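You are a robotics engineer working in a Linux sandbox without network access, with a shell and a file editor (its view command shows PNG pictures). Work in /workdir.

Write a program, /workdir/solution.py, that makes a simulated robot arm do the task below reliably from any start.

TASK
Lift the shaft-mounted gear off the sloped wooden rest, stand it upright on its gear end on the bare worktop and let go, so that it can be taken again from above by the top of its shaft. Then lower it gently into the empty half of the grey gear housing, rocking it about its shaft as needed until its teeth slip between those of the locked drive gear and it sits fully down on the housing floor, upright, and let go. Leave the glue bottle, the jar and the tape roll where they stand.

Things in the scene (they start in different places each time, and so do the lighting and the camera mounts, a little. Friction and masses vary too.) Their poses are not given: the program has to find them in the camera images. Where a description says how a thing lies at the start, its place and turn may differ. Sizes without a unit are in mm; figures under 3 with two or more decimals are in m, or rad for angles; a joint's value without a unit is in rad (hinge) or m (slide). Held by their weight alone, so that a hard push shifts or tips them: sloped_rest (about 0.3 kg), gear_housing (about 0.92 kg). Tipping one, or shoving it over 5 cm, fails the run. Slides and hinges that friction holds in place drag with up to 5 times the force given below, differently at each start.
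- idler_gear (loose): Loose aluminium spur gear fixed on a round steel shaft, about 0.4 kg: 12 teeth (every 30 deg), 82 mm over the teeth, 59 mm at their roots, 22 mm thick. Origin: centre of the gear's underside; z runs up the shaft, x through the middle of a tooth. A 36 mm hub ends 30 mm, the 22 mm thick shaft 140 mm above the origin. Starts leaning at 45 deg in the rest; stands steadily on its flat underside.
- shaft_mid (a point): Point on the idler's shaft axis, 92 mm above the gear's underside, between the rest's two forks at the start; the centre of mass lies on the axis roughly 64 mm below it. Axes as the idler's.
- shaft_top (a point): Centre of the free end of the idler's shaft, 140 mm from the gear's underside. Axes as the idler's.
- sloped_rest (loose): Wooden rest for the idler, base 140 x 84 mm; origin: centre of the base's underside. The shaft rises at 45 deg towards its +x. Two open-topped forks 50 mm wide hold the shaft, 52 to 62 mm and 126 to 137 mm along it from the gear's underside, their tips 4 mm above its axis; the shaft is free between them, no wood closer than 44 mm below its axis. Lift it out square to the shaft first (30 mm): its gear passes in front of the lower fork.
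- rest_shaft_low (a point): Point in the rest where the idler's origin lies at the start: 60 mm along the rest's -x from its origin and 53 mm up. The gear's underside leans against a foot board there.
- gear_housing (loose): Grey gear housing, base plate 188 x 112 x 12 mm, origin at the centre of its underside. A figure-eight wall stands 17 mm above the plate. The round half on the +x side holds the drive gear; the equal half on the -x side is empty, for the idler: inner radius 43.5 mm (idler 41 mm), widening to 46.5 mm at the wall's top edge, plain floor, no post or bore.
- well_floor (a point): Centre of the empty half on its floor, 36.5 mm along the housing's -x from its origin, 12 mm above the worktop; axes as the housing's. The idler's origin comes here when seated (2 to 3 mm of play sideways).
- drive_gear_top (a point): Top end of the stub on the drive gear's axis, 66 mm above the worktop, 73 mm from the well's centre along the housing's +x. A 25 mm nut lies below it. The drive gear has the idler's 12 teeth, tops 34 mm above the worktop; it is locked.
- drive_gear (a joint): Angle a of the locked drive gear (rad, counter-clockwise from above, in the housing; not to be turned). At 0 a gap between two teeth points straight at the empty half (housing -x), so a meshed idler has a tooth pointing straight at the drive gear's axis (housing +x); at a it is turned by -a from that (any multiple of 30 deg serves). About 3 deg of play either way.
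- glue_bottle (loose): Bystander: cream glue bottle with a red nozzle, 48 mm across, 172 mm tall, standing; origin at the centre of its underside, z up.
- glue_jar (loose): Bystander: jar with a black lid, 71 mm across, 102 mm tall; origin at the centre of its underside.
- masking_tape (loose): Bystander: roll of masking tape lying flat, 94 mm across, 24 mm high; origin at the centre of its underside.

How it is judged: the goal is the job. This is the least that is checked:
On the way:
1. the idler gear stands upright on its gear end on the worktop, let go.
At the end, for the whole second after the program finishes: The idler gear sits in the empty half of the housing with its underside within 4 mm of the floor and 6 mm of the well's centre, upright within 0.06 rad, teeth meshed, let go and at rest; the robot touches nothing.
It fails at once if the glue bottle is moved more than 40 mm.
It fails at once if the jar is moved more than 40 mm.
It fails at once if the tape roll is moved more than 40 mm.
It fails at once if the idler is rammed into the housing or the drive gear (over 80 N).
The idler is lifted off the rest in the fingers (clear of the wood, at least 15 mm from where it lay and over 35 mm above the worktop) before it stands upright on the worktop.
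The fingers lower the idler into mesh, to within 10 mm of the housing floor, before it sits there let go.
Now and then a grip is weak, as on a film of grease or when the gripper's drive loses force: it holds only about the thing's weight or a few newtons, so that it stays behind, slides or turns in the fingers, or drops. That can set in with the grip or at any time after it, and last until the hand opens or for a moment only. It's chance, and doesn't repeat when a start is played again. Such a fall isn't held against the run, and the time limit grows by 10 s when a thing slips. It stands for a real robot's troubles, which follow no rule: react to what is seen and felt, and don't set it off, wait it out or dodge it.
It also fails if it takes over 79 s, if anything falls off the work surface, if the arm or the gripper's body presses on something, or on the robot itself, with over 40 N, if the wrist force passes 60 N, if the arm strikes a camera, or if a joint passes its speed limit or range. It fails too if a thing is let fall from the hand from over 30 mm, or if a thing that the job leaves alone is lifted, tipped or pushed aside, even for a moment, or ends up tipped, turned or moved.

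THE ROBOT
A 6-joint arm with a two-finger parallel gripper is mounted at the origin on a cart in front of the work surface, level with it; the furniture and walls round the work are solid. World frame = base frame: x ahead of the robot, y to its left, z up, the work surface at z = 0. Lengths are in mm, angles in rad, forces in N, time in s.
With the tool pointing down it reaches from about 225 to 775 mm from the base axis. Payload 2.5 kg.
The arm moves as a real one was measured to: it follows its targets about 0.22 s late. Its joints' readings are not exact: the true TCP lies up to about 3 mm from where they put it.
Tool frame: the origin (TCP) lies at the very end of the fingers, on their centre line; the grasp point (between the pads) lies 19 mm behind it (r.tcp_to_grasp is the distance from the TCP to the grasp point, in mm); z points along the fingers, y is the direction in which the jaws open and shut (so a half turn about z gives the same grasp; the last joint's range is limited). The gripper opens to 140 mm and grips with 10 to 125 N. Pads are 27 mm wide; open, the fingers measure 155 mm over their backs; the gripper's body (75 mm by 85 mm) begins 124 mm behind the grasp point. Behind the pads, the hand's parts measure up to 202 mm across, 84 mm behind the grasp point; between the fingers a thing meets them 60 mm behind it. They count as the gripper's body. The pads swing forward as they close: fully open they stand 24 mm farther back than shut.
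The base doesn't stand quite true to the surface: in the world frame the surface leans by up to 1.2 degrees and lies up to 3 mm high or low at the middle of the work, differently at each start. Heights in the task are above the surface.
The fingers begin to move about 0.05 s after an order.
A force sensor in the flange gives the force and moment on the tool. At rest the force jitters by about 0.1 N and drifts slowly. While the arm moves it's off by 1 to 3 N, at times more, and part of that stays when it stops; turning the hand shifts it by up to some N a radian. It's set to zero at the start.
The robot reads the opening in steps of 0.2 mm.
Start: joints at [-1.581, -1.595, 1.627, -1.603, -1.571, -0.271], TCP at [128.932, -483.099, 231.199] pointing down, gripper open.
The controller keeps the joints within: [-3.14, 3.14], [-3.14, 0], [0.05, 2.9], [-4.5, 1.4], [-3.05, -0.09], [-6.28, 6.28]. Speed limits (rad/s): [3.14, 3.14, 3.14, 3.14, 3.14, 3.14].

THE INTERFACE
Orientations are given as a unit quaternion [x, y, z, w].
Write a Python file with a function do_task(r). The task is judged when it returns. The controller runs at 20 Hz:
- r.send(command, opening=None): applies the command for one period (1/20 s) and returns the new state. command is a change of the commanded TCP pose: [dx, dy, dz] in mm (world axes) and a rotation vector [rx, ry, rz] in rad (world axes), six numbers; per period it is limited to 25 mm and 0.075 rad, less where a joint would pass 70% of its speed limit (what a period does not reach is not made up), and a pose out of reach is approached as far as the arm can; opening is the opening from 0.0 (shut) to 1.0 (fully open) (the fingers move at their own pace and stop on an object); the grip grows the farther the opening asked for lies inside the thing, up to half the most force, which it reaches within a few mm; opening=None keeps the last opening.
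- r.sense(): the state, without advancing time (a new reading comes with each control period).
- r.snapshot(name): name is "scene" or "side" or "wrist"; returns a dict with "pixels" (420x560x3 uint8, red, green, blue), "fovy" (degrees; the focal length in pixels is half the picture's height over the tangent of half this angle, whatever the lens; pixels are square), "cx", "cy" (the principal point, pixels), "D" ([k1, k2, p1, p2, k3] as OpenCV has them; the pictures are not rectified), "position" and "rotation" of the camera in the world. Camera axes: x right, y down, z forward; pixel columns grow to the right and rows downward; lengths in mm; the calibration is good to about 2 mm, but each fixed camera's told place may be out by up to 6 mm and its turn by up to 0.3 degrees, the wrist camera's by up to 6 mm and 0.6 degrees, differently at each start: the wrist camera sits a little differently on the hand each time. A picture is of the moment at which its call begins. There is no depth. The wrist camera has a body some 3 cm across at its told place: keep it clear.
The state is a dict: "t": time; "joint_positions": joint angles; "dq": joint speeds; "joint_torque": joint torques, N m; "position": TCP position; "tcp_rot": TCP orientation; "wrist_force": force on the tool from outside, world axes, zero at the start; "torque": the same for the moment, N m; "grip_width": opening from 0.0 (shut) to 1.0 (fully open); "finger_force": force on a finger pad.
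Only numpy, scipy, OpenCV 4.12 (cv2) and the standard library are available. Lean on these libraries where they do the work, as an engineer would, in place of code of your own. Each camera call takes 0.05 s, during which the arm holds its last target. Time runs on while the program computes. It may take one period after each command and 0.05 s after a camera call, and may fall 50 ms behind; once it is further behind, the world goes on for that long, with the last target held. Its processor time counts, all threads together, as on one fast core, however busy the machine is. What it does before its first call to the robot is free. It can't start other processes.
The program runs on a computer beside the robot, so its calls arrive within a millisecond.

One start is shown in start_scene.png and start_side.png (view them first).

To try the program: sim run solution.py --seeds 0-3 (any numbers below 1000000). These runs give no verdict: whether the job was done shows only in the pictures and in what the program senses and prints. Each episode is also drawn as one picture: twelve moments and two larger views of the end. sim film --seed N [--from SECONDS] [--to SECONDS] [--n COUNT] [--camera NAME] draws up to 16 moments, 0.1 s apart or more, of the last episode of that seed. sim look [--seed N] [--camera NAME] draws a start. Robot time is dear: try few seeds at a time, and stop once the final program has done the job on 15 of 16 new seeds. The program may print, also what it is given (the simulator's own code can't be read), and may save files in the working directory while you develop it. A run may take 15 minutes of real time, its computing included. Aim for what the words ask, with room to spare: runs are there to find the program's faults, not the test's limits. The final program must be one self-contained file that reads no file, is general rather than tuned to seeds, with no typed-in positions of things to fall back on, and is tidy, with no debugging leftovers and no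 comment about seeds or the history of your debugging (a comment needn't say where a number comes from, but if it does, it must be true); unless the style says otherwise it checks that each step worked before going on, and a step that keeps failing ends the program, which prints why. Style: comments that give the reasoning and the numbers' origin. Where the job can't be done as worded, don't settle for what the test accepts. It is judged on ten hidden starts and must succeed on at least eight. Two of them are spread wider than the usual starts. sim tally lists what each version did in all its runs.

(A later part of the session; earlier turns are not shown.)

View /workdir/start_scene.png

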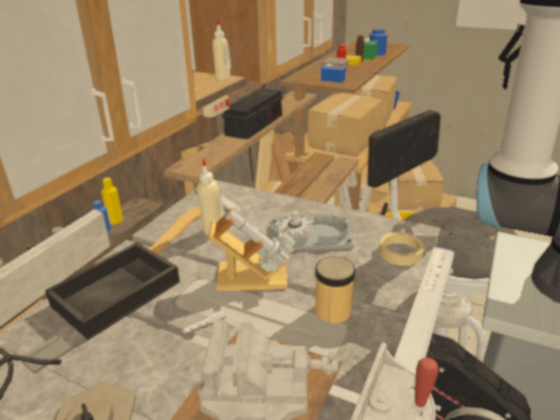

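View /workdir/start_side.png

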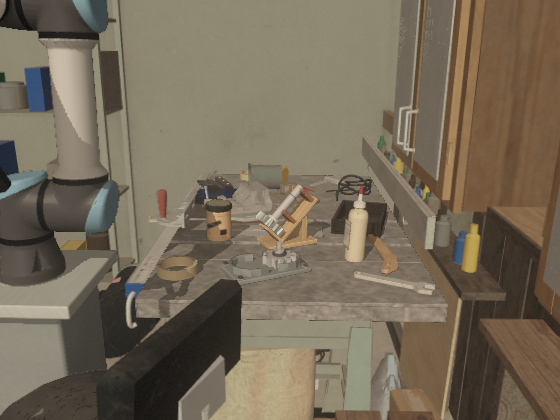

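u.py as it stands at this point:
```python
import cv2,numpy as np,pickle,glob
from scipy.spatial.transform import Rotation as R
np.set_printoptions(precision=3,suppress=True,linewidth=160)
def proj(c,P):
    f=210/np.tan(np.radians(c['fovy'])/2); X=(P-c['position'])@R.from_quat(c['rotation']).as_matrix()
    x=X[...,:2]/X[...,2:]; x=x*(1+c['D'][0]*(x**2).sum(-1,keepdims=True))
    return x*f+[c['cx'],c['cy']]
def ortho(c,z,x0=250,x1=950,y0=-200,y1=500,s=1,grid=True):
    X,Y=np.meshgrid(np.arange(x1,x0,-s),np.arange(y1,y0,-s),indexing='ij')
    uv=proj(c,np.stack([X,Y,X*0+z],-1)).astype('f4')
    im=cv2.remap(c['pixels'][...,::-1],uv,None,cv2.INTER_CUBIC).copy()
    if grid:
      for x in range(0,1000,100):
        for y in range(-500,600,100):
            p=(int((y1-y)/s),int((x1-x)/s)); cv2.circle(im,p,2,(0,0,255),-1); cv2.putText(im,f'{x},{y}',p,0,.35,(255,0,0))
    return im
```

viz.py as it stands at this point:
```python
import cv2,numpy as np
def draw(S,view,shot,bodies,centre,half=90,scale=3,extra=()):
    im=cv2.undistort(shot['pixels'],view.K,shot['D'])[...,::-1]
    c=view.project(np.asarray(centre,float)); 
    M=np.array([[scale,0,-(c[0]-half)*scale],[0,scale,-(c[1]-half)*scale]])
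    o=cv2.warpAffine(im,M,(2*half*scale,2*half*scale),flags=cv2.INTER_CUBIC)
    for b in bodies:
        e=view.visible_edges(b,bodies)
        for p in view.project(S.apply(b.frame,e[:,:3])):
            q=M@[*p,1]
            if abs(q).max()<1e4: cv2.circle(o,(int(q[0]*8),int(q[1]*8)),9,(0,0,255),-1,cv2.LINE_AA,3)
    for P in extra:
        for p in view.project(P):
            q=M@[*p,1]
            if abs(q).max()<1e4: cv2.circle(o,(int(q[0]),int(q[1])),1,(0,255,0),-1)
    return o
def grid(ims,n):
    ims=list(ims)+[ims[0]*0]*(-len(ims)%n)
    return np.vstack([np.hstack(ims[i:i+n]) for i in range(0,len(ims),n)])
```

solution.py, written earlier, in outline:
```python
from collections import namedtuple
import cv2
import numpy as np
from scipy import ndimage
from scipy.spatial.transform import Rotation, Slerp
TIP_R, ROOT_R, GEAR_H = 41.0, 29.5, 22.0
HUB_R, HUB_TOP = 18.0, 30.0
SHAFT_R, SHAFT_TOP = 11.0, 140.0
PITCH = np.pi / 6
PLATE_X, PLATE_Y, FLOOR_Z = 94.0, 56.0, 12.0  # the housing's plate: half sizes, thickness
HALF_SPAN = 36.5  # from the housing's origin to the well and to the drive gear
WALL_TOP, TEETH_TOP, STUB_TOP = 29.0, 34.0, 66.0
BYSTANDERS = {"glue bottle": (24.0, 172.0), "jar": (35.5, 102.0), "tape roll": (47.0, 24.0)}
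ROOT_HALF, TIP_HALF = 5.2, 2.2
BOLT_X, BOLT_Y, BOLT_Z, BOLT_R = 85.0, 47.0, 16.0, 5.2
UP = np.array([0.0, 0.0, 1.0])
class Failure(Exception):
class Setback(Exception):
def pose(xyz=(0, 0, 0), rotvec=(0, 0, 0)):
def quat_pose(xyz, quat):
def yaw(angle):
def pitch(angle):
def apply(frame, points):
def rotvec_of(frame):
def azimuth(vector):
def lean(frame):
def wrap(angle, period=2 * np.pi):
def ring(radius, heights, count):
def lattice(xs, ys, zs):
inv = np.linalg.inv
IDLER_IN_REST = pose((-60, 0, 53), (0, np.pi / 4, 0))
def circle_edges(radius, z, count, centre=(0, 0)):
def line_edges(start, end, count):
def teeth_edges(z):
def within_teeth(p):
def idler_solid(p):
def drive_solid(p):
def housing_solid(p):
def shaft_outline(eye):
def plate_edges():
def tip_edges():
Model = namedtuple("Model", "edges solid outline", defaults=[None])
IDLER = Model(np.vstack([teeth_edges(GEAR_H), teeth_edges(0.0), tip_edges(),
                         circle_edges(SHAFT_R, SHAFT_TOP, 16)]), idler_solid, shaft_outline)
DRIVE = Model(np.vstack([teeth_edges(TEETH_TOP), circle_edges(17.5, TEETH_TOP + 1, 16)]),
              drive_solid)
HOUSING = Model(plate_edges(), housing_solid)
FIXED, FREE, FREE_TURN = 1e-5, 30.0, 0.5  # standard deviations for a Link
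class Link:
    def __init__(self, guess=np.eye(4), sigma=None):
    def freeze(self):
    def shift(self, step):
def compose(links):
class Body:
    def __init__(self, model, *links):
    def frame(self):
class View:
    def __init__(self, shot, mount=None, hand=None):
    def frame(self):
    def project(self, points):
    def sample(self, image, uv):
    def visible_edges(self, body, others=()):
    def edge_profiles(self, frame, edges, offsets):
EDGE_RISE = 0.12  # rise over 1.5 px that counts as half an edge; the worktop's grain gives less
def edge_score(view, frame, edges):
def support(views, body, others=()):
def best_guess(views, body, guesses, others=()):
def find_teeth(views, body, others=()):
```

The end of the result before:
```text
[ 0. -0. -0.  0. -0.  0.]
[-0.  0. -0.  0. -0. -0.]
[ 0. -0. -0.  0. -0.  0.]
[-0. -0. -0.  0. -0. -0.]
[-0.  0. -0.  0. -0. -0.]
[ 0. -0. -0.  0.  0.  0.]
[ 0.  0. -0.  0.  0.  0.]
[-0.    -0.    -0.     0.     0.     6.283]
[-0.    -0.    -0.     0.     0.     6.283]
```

```bash
cd /workdir; sim run dev.py --seeds 0
```

```text
seed 0: ran (28.69 s, 1.84 s of it while the program computed)
  peaks (forces smoothed over 0.04 s; joint_speed as a share of its limit): {'wrist_N': 5.82, 'joint_speed': 0.56}
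  printed:
    [  0.0-  5.8] survey cpu 2.85 mount [-4.37 -2.67  1.28  0.05  0.55 -0.37] tab [0.62 0.06 0.05] idler [427.55 -10.51  53.91] lean 44.5 az 8 ph 7.9 well [468.53 135.65  12.71] lean 0.1 az -50 ph -8.6 {'glue': array([396., 312.]), 'jar': array([340., -40.]), 'tape': array([740., 152.])}
    [  7.7-  7.7] fit_idler cpu 0.03 [429.44 -10.39  54.09] lean 45.0 az 8 ph 9.5 d [1.89 0.12 0.18] q 0.62 s 0.55
    [  5.8- 10.1] take cpu 0.28 [ 63.78  -0.   -47.87] lean 45.0 az -180 ph 1.7 w 19.0 ff 61
    [ 11.4- 11.4] check_grip cpu 0.14 True [-69.68  -0.2  -66.96] lean 36.0 az -0 ph 2.5 q 0.62
    [ 11.4- 11.4] choose_stand cpu 0.25 [328.   96.    0.8] q [-0.03 -1.42  1.81 -1.34 -1.66  3.01]
    [ 14.2- 14.2] check_grip cpu 0.10 False [-68.16  -0.   -67.  ] lean 35.2 az -0 ph 3.8 q 0.55
    [ 15.0- 16.4] lower cpu 0.05 False F [-0.22 -0.24  0.08] z 88.8
    [ 11.1- 17.3] stand cpu 0.86 
    [ 20.2- 20.2] fit_idler cpu 0.03 [326.17  99.19   0.37] lean 1.5 az -32 ph 9.6 d [-1.83  3.19 -0.43] q 0.44 s 0.26
    22.6 s: the fingers closed to 0 mm, not on the shaft
    [ 26.1- 26.1] fit_idler cpu 0.06 [401.73 125.51  31.34] lean 82.0 az 8 ph -9.9 d [ 0.55  3.27 -4.84] q 0.43 s 0.25
    [ 26.1- 26.1] fit_idler cpu 0.06 [409.31 110.07  -3.57] lean 92.5 az 13 ph -5.4 d [  8.1   -8.21 -17.42] q 0.46 s 0.29
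    [ 26.1- 26.1] fit_idler cpu 0.06 [432.69 110.49  23.06] lean 87.0 az -171 ph 4.6 d [ 10.43 -12.83  12.55] q 0.50 s 0.43
    [ 26.1- 26.1] fit_idler cpu 0.05 [416.95 121.39  32.84] lean 81.2 az 20 ph 2.2 d [-9.47 10.3   6.35] q 0.45 s 0.27
    [ 26.1- 26.1] fit_idler cpu 0.06 [435.72 100.91  31.34] lean 99.0 az 40 ph -12.7 d [ 4.21 -4.64 -8.11] q 0.47 s 0.28
    [ 26.1- 26.1] fit_idler cpu 0.05 [569.43 162.81  21.75] lean 97.8 az -149 ph 2.5 d [ 3.65  1.87 -8.  ] q 0.50 s 0.36
    [ 26.1- 26.1] fit_idler cpu 0.07 [465.96 129.95  13.13] lean 7.2 az 53 ph 0.9 d [-2.8  -4.55  0.41] q 0.41 s 0.21
    [ 26.1- 26.1] fit_idler cpu 0.07 [464.86 134.82  43.94] lean 2.8 az 1 ph 3.6 d [-3.93  0.34  9.22] q 0.43 s 0.22
    [ 22.6- 26.1] locate cpu 4.12 [569.43 162.81  21.75] lean 97.8 az -149 ph 2.5
    stopped: the idler lies where the hand cannot take it
    d/run_209060.pkl
seed 0 drawn, picture: /workdir/pics/film_9_0.png
1 run
```

```bash
cd /workdir; cat > show.py <<'E'
import sys
from u import *
import viz
log=pickle.load(open(sys.argv[1],'rb'))
t=0;ims=[]
for k,a,x in log:
    if k!='snap': t=x['t']
    elif a=='wrist':
        im=cv2.resize(x['pixels'][40:340,150:450,::-1],None,fx=2,fy=2,interpolation=cv2.INTER_CUBIC);cv2.putText(im,f'{t:.1f}',(5,25),0,.8,(0,255,255),2);ims.append(im)
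cv2.imwrite('m.png',viz.grid(ims[int(sys.argv[2]):][:9],3))
if len(sys.argv)>3:
  for k,a,x in log:
    if k=='send' and float(sys.argv[3])<=x['t']<=float(sys.argv[4]): print(f"{x['t']:.2f}",x['position'].round(1),a[0][:3].round(1),x['wrist_force'].round(1),x['torque'].round(2),f"cmd {a[1]*140:.0f} w {x['grip_width']*140:.1f} ff {x['finger_force']:.1f}")
E
python3 show.py d/run_209060.pkl 3 8.6 11.5
```

View /workdir/m.png

View /workdir/pics/film_9_0.png

```text
8.64 [492.5  -1.7 125.2] [ 0.   0.  -2.8] [ 4.5 -8.7  0.4] [-0.28 -0.15  0.05] cmd 60 w 59.9 ff 0.0
8.69 [492.5  -1.7 123.1] [ 0.   0.  -2.8] [ 4.5 -8.2  0.5] [-0.28 -0.14  0.06] cmd 60 w 59.9 ff 0.0
8.74 [492.5  -1.7 120.7] [ 0.   0.  -2.8] [ 5.1 -8.1  0.6] [-0.27 -0.17  0.06] cmd 60 w 59.9 ff 0.0
8.79 [492.5  -1.7 118.2] [ 0.   0.  -2.8] [ 5.2 -8.1  0.4] [-0.28 -0.16  0.06] cmd 60 w 59.9 ff 0.0
8.84 [492.5  -1.7 115.7] [ 0.   0.  -2.2] [ 4.5 -7.9  0.3] [-0.29 -0.16  0.05] cmd 60 w 59.9 ff 0.0
8.89 [492.5  -1.7 113. ] [ 0.   0.  -1.7] [ 4.5 -8.3  0.3] [-0.27 -0.14  0.04] cmd 60 w 59.9 ff 0.0
8.94 [492.5  -1.7 110.5] [ 0.   0.  -1.1] [ 4.2 -8.5  0.1] [-0.29 -0.15  0.05] cmd 60 w 59.9 ff 0.0
8.99 [492.5  -1.7 108.3] [ 0.   0.  -0.6] [ 4.6 -8.5  0.8] [-0.27 -0.17  0.05] cmd 60 w 59.9 ff 0.0
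9.04 [492.5  -1.7 106.4] [0. 0. 0.] [ 4.4 -8.4  0.3] [-0.29 -0.14  0.06] cmd 60 w 59.9 ff 0.0
9.09 [492.5  -1.7 104.9] [0. 0. 0.] [ 4.2 -8.4  0.3] [-0.28 -0.15  0.06] cmd 60 w 59.9 ff 0.0
9.14 [492.4  -1.7 103.8] [0. 0. 0.] [ 4.8 -7.9  0.4] [-0.28 -0.15  0.05] cmd 60 w 59.9 ff 0.0
9.19 [492.4  -1.7 103.1] [0. 0. 0.] [ 4.7 -8.5  0.4] [-0.28 -0.16  0.07] cmd 60 w 59.9 ff 0.0
9.24 [492.4  -1.7 102.6] [0. 0. 0.] [ 4.6 -8.1  0.4] [-0.27 -0.15  0.05] cmd 60 w 59.9 ff 0.0
9.29 [492.4  -1.7 102.3] [0. 0. 0.] [ 5.  -8.2  0.3] [-0.29 -0.16  0.04] cmd 60 w 59.9 ff 0.0
9.34 [492.5  -1.7 102.1] [0. 0. 0.] [ 5.  -8.   0.5] [-0.28 -0.15  0.06] cmd 60 w 59.9 ff 0.0
9.39 [492.5  -1.7 102. ] [0. 0. 0.] [ 4.6 -7.8  0.5] [-0.26 -0.16  0.06] cmd 60 w 59.9 ff 0.0
9.44 [492.5  -1.7 101.9] [0. 0. 0.] [ 4.6 -8.   0.8] [-0.27 -0.15  0.05] cmd 60 w 59.9 ff 0.0
9.49 [492.5  -1.7 101.8] [0. 0. 0.] [ 4.7 -8.2  0.3] [-0.28 -0.16  0.05] cmd 32 w 59.9 ff 0.0
9.54 [492.5  -1.7 101.8] [0. 0. 0.] [ 4.9 -8.1  0.2] [-0.28 -0.16  0.06] cmd 32 w 50.2 ff 0.0
9.59 [492.5  -1.7 101.8] [ 0. -0.  0.] [ 4.9 -8.1  0.4] [-0.28 -0.15  0.06] cmd 30 w 37.7 ff 0.0
9.64 [492.5  -1.7 101.8] [ 0. -0.  0.] [ 5.  -8.3  0.4] [-0.29 -0.15  0.06] cmd 28 w 30.3 ff 0.0
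9.69 [492.5  -1.7 101.8] [ 0. -0.  0.] [ 4.9 -7.9  0.4] [-0.29 -0.16  0.06] cmd 26 w 28.0 ff 0.0
9.74 [492.5  -1.7 101.8] [ 0. -0.  0.] [ 4.4 -8.1  0.5] [-0.28 -0.16  0.04] cmd 24 w 26.0 ff 0.0
9.79 [492.5  -1.7 101.8] [ 0. -0.  0.] [ 4.7 -8.   0.4] [-0.27 -0.16  0.05] cmd 22 w 24.0 ff 0.0
9.84 [492.5  -1.7 101.8] [ 0. -0.  0.] [ 4.7 -8.   1.2] [-0.12 -0.1  -0.  ] cmd 20 w 22.1 ff 2.2
9.89 [492.5  -1.7 101.8] [ 0. -0.  0.] [ 3.7 -7.9  2.9] [ 0.09  0.18 -0.14] cmd 18 w 20.8 ff 22.2
9.94 [492.6  -1.7 101.9] [-0.  0.  0.] [ 3.7 -7.7  4.4] [ 0.14  0.31 -0.17] cmd 16 w 19.7 ff 45.6
9.99 [492.6  -1.7 102. ] [-0.  0.  0.] [ 3.2 -7.7  5.6] [ 0.17  0.41 -0.16] cmd 14 w 19.0 ff 60.8
10.04 [492.6  -1.7 102. ] [0. 0. 0.] [ 3.1 -7.8  5.6] [ 0.16  0.39 -0.17] cmd 0 w 19.0 ff 60.8
10.09 [492.6  -1.7 102. ] [0. 0. 0.] [ 3.1 -7.9  5.6] [ 0.15  0.4  -0.17] cmd 0 w 19.0 ff 60.8
10.14 [492.6  -1.7 102. ] [0. 0. 0.] [ 3.1 -7.7  5.5] [ 0.16  0.39 -0.15] cmd 0 w 19.0 ff 60.8
10.19 [492.6  -1.7 102. ] [-0.5 -0.1  0.5] [ 3.6 -7.6  5.5] [ 0.14  0.38 -0.17] cmd 0 w 19.0 ff 60.8
10.24 [492.6  -1.7 102. ] [-1.  -0.1  1. ] [ 4.3 -7.8  4.3] [ 0.17  0.08 -0.16] cmd 0 w 19.0 ff 60.8
10.29 [492.4  -1.6 102.1] [-1.4 -0.2  1.5] [ 6.4 -7.3  1. ] [ 0.32 -0.65 -0.1 ] cmd 0 w 19.0 ff 60.8
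10.34 [492.1  -1.6 102.5] [-1.9 -0.3  1.9] [ 7.6 -7.1 -1.8] [ 0.26 -1.2  -0.04] cmd 0 w 19.0 ff 60.8
10.39 [491.2  -1.8 103. ] [-2.4 -0.3  2.4] [ 6.9 -7.7 -4.9] [-0.16 -1.04  0.03] cmd 0 w 19.0 ff 60.9
10.44 [490.  -2. 104.] [-2.4 -0.3  2.4] [ 6.9 -7.1 -4.5] [-0.1  -1.1   0.02] cmd 0 w 19.0 ff 61.0
10.49 [488.6  -2.2 105.5] [-2.4 -0.3  2.4] [ 6.9 -8.  -4.9] [-0.11 -0.99  0.04] cmd 0 w 19.0 ff 60.9
10.54 [486.8  -2.4 107.3] [-2.4 -0.3  2.4] [ 7.  -8.  -4.6] [-0.13 -0.9   0.04] cmd 0 w 19.0 ff 60.9
10.59 [484.8  -2.7 109.3] [-2.4 -0.3  2.4] [ 6.5 -7.6 -4.5] [-0.14 -0.8   0.04] cmd 0 w 19.0 ff 60.9
10.64 [482.6  -3.  111.4] [-2.4 -0.3  2.4] [ 6.3 -8.9 -5. ] [-0.18 -0.72  0.05] cmd 0 w 19.0 ff 60.9
10.69 [480.4  -3.4 113.7] [-1.7 -0.2  2.7] [ 6.3 -7.9 -4.4] [-0.17 -0.62  0.05] cmd 0 w 19.0 ff 60.9
10.74 [478.1  -3.7 116. ] [0.  0.  3.4] [ 5.3 -8.4 -4.9] [-0.2  -0.4   0.04] cmd 0 w 19.0 ff 60.9
10.79 [476.   -4.  118.4] [0.  0.  3.4] [ 3.8 -8.8 -5.2] [-0.22 -0.29  0.05] cmd 0 w 19.0 ff 60.9
10.84 [474.5  -4.2 121.1] [0.  0.  3.4] [ 4.6 -8.2 -5.6] [-0.22 -0.3   0.05] cmd 0 w 19.0 ff 60.9
10.89 [473.4  -4.3 124.1] [0.  0.  3.4] [ 4.9 -8.4 -5.2] [-0.22 -0.31  0.06] cmd 0 w 19.0 ff 60.9
10.94 [472.7  -4.4 127.2] [0.  0.  3.4] [ 4.9 -8.4 -5.8] [-0.23 -0.34  0.05] cmd 0 w 19.0 ff 60.9
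10.99 [472.2  -4.5 130.4] [0.  0.  2.7] [ 4.7 -7.9 -5.8] [-0.21 -0.35  0.06] cmd 0 w 19.0 ff 60.9
11.04 [471.9  -4.6 133.6] [0.  0.  2.1] [ 4.9 -8.4 -5. ] [-0.22 -0.35  0.05] cmd 0 w 19.0 ff 60.9
11.09 [471.7  -4.6 136.7] [0.  0.  1.4] [ 4.7 -8.5 -5.3] [-0.24 -0.34  0.04] cmd 0 w 19.0 ff 60.9
11.14 [471.6  -4.6 139.5] [0.  0.  0.7] [ 3.9 -8.2 -4.7] [-0.22 -0.35  0.05] cmd 0 w 19.0 ff 60.9
11.19 [471.5  -4.6 141.9] [0. 0. 0.] [ 4.3 -7.7 -5.3] [-0.2  -0.36  0.06] cmd 0 w 19.0 ff 60.9
11.24 [471.5  -4.6 143.8] [0. 0. 0.] [ 4.6 -7.9 -5.3] [-0.23 -0.35  0.05] cmd 0 w 19.0 ff 60.9
11.29 [471.4  -4.6 145.1] [0. 0. 0.] [ 4.2 -8.3 -5.3] [-0.22 -0.35  0.06] cmd 0 w 19.0 ff 60.9
11.34 [471.4  -4.6 146. ] [0. 0. 0.] [ 4.4 -7.8 -5.5] [-0.2  -0.33  0.04] cmd 0 w 19.0 ff 60.9
11.39 [471.4  -4.6 146.6] [0. 0. 0.] [ 4.5 -8.1 -5.1] [-0.22 -0.35  0.06] cmd 0 w 19.0 ff 60.9
11.44 [471.3  -4.6 147. ] [0. 0. 0.] [ 4.6 -8.2 -5.7] [-0.22 -0.36  0.05] cmd 0 w 19.0 ff 60.9
```

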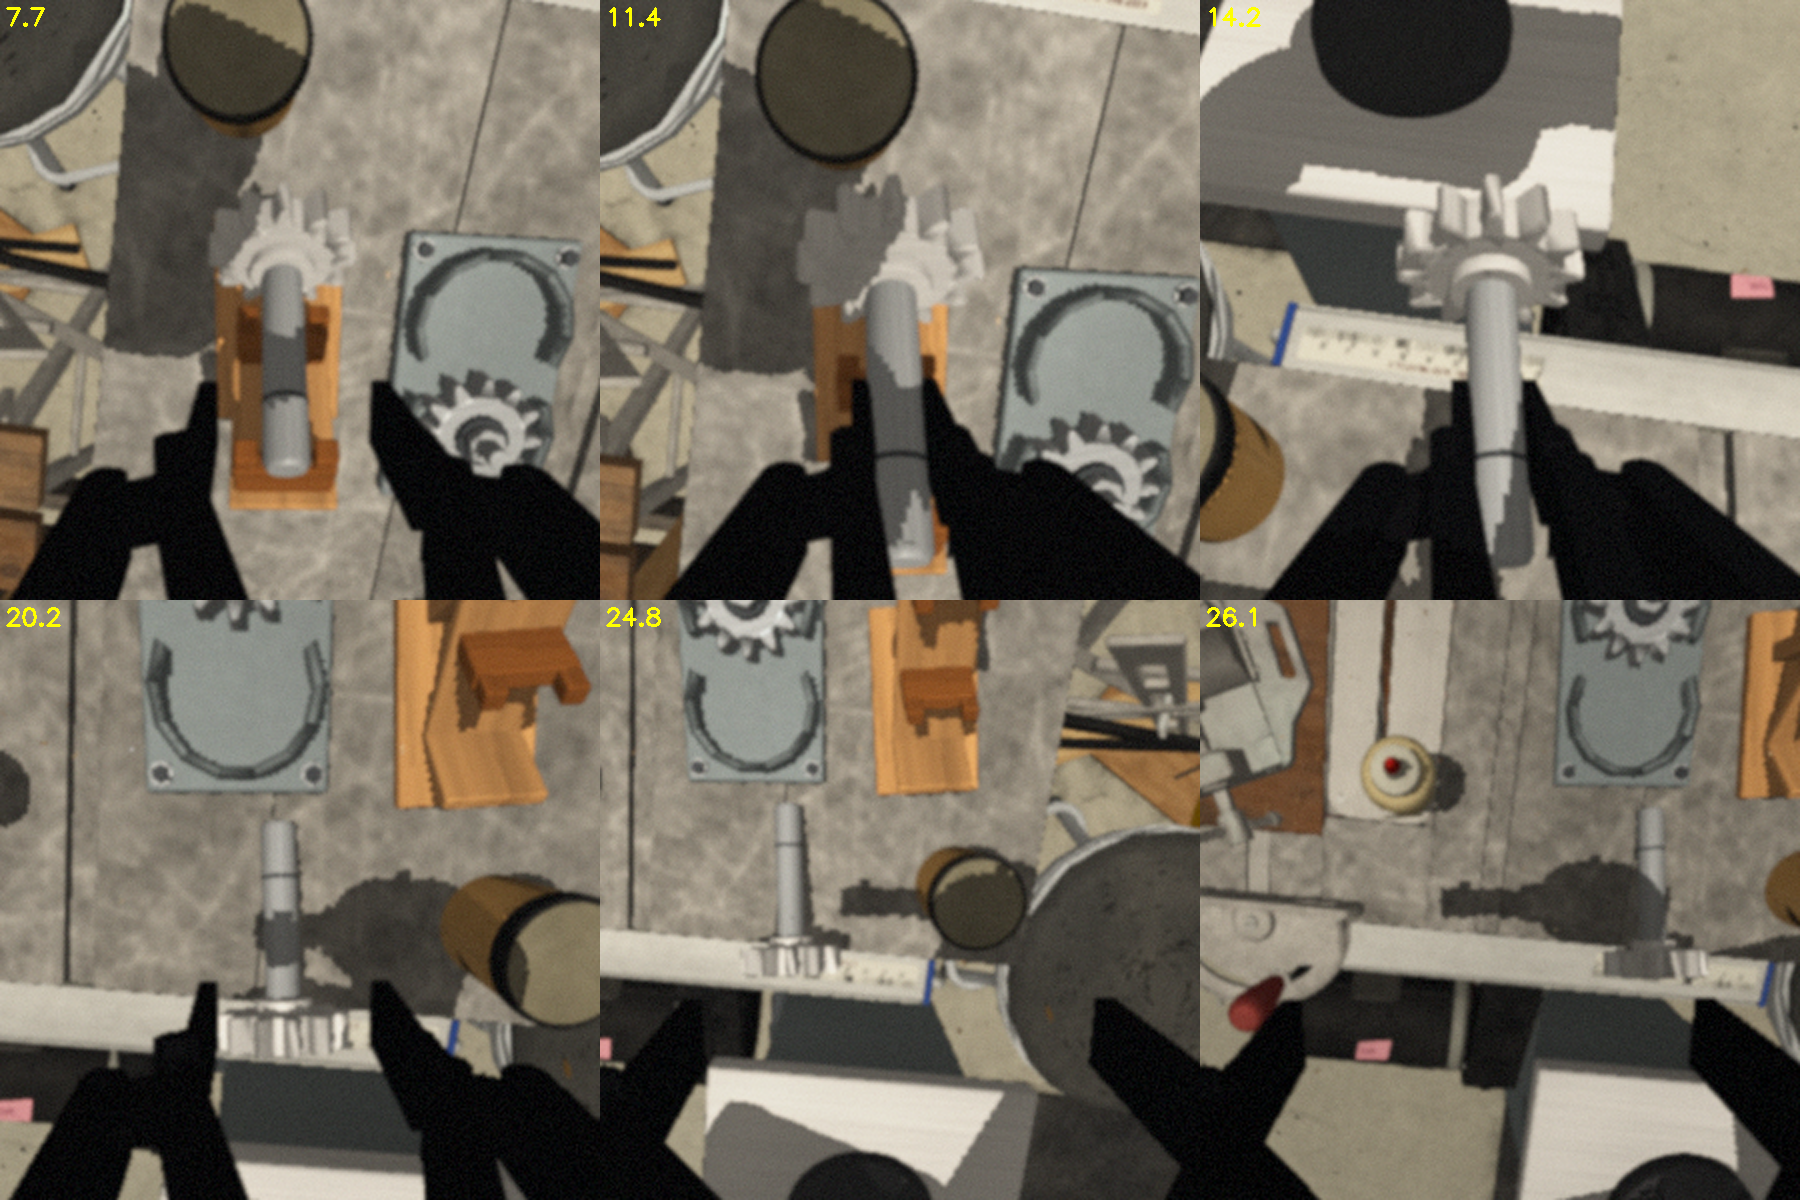

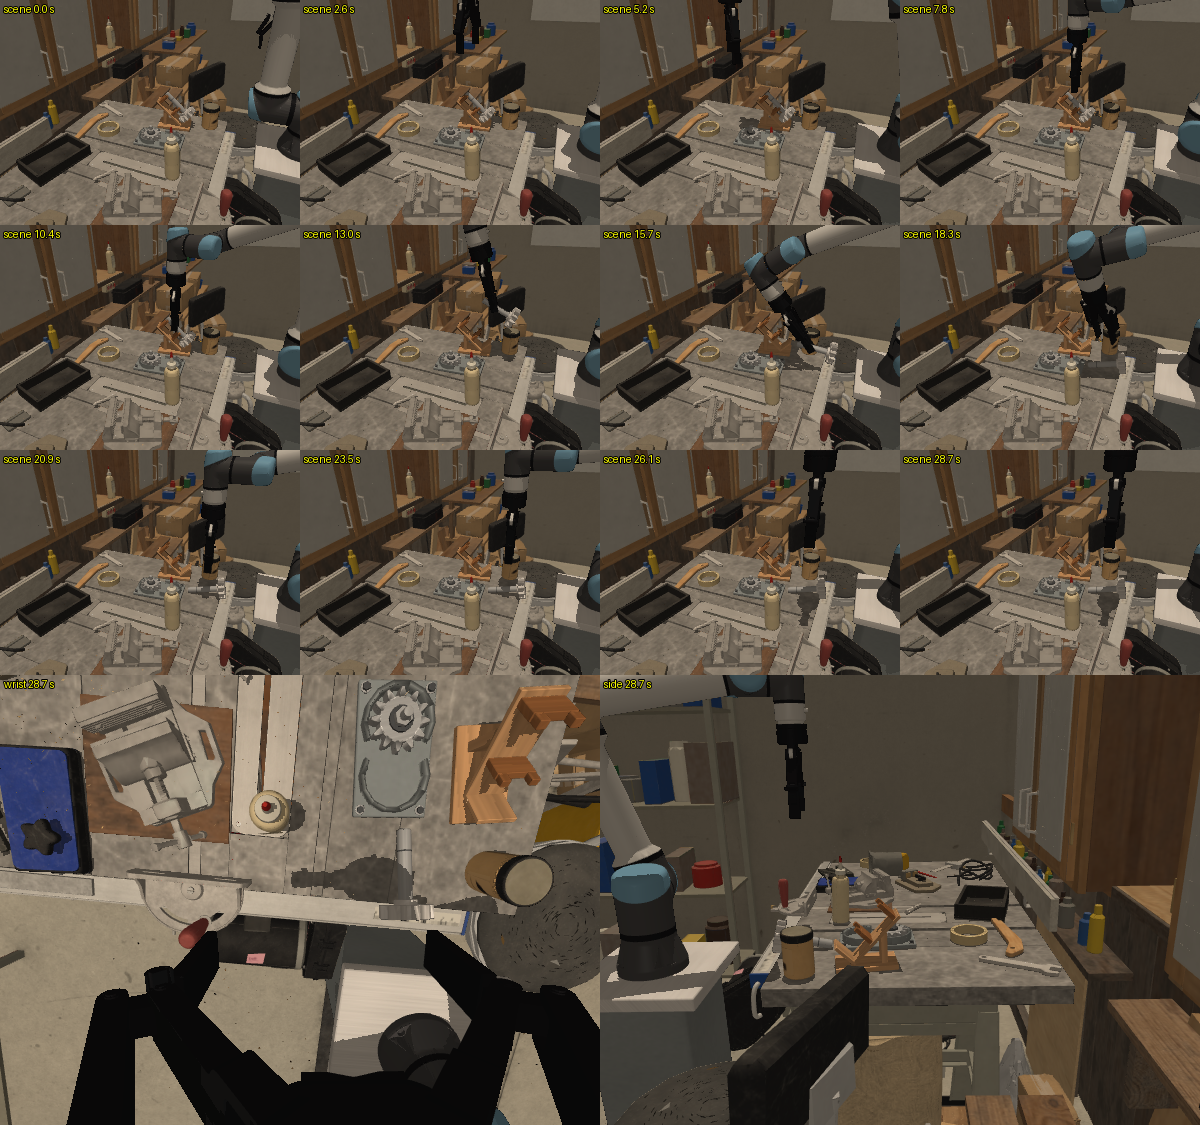

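```bash
cd /workdir; cat > t6.py <<'E'
from u import *
from solution import *
for f in sorted(glob.glob('d/sv_*'))+['d/close.pkl']:
    out,_=pickle.load(open(f,'rb'))
    V=[View(c) for c in out]
    print(np.array([(v.warmth-relative_warmth(v,np.eye(4)))[0,0] for v in V]),[int(np.median(c['pixels'][v.valid==0])) for c,v in zip(out,V)][-2:])
log=pickle.load(open('d/run_209060.pkl','rb'))
S=[(a,x) for k,a,x in log if k=='snap'];print([a for a,x in S])
r=[]
for n in ('scene','side'):
    a,b=[View(x) for k,x in S if k==n]
    r.append(np.hstack([(b.light-a.light)*400+128,(b.warmth-a.warmth)*800+128,(b.light-3)*100]))
cv2.imwrite('m.png',np.vstack(r).clip(0,255).astype('u1'))
E
python3 t6.py
```

View /workdir/m.png

```text
[0.168 0.127 0.212 0.212 0.209] [10, 10]
[0.252 0.182 0.328 0.338 0.327] [7, 7]
[0.157 0.105 0.214 0.217 0.212] [9, 8]
[0.164 0.149 0.236 0.236 0.237] [15, 13]
[0.193 0.152 0.244 0.254 0.254] [8, 8]
[0.122 0.085 0.145 0.148 0.147] [8, 8]
[0.168 0.172 0.172 0.173 0.172 0.169 0.163 0.167 0.164 0.166] [11, 9]
['scene', 'side', 'wrist', 'wrist', 'wrist', 'wrist', 'wrist', 'wrist', 'wrist', 'wrist', 'wrist', 'scene', 'side']
```

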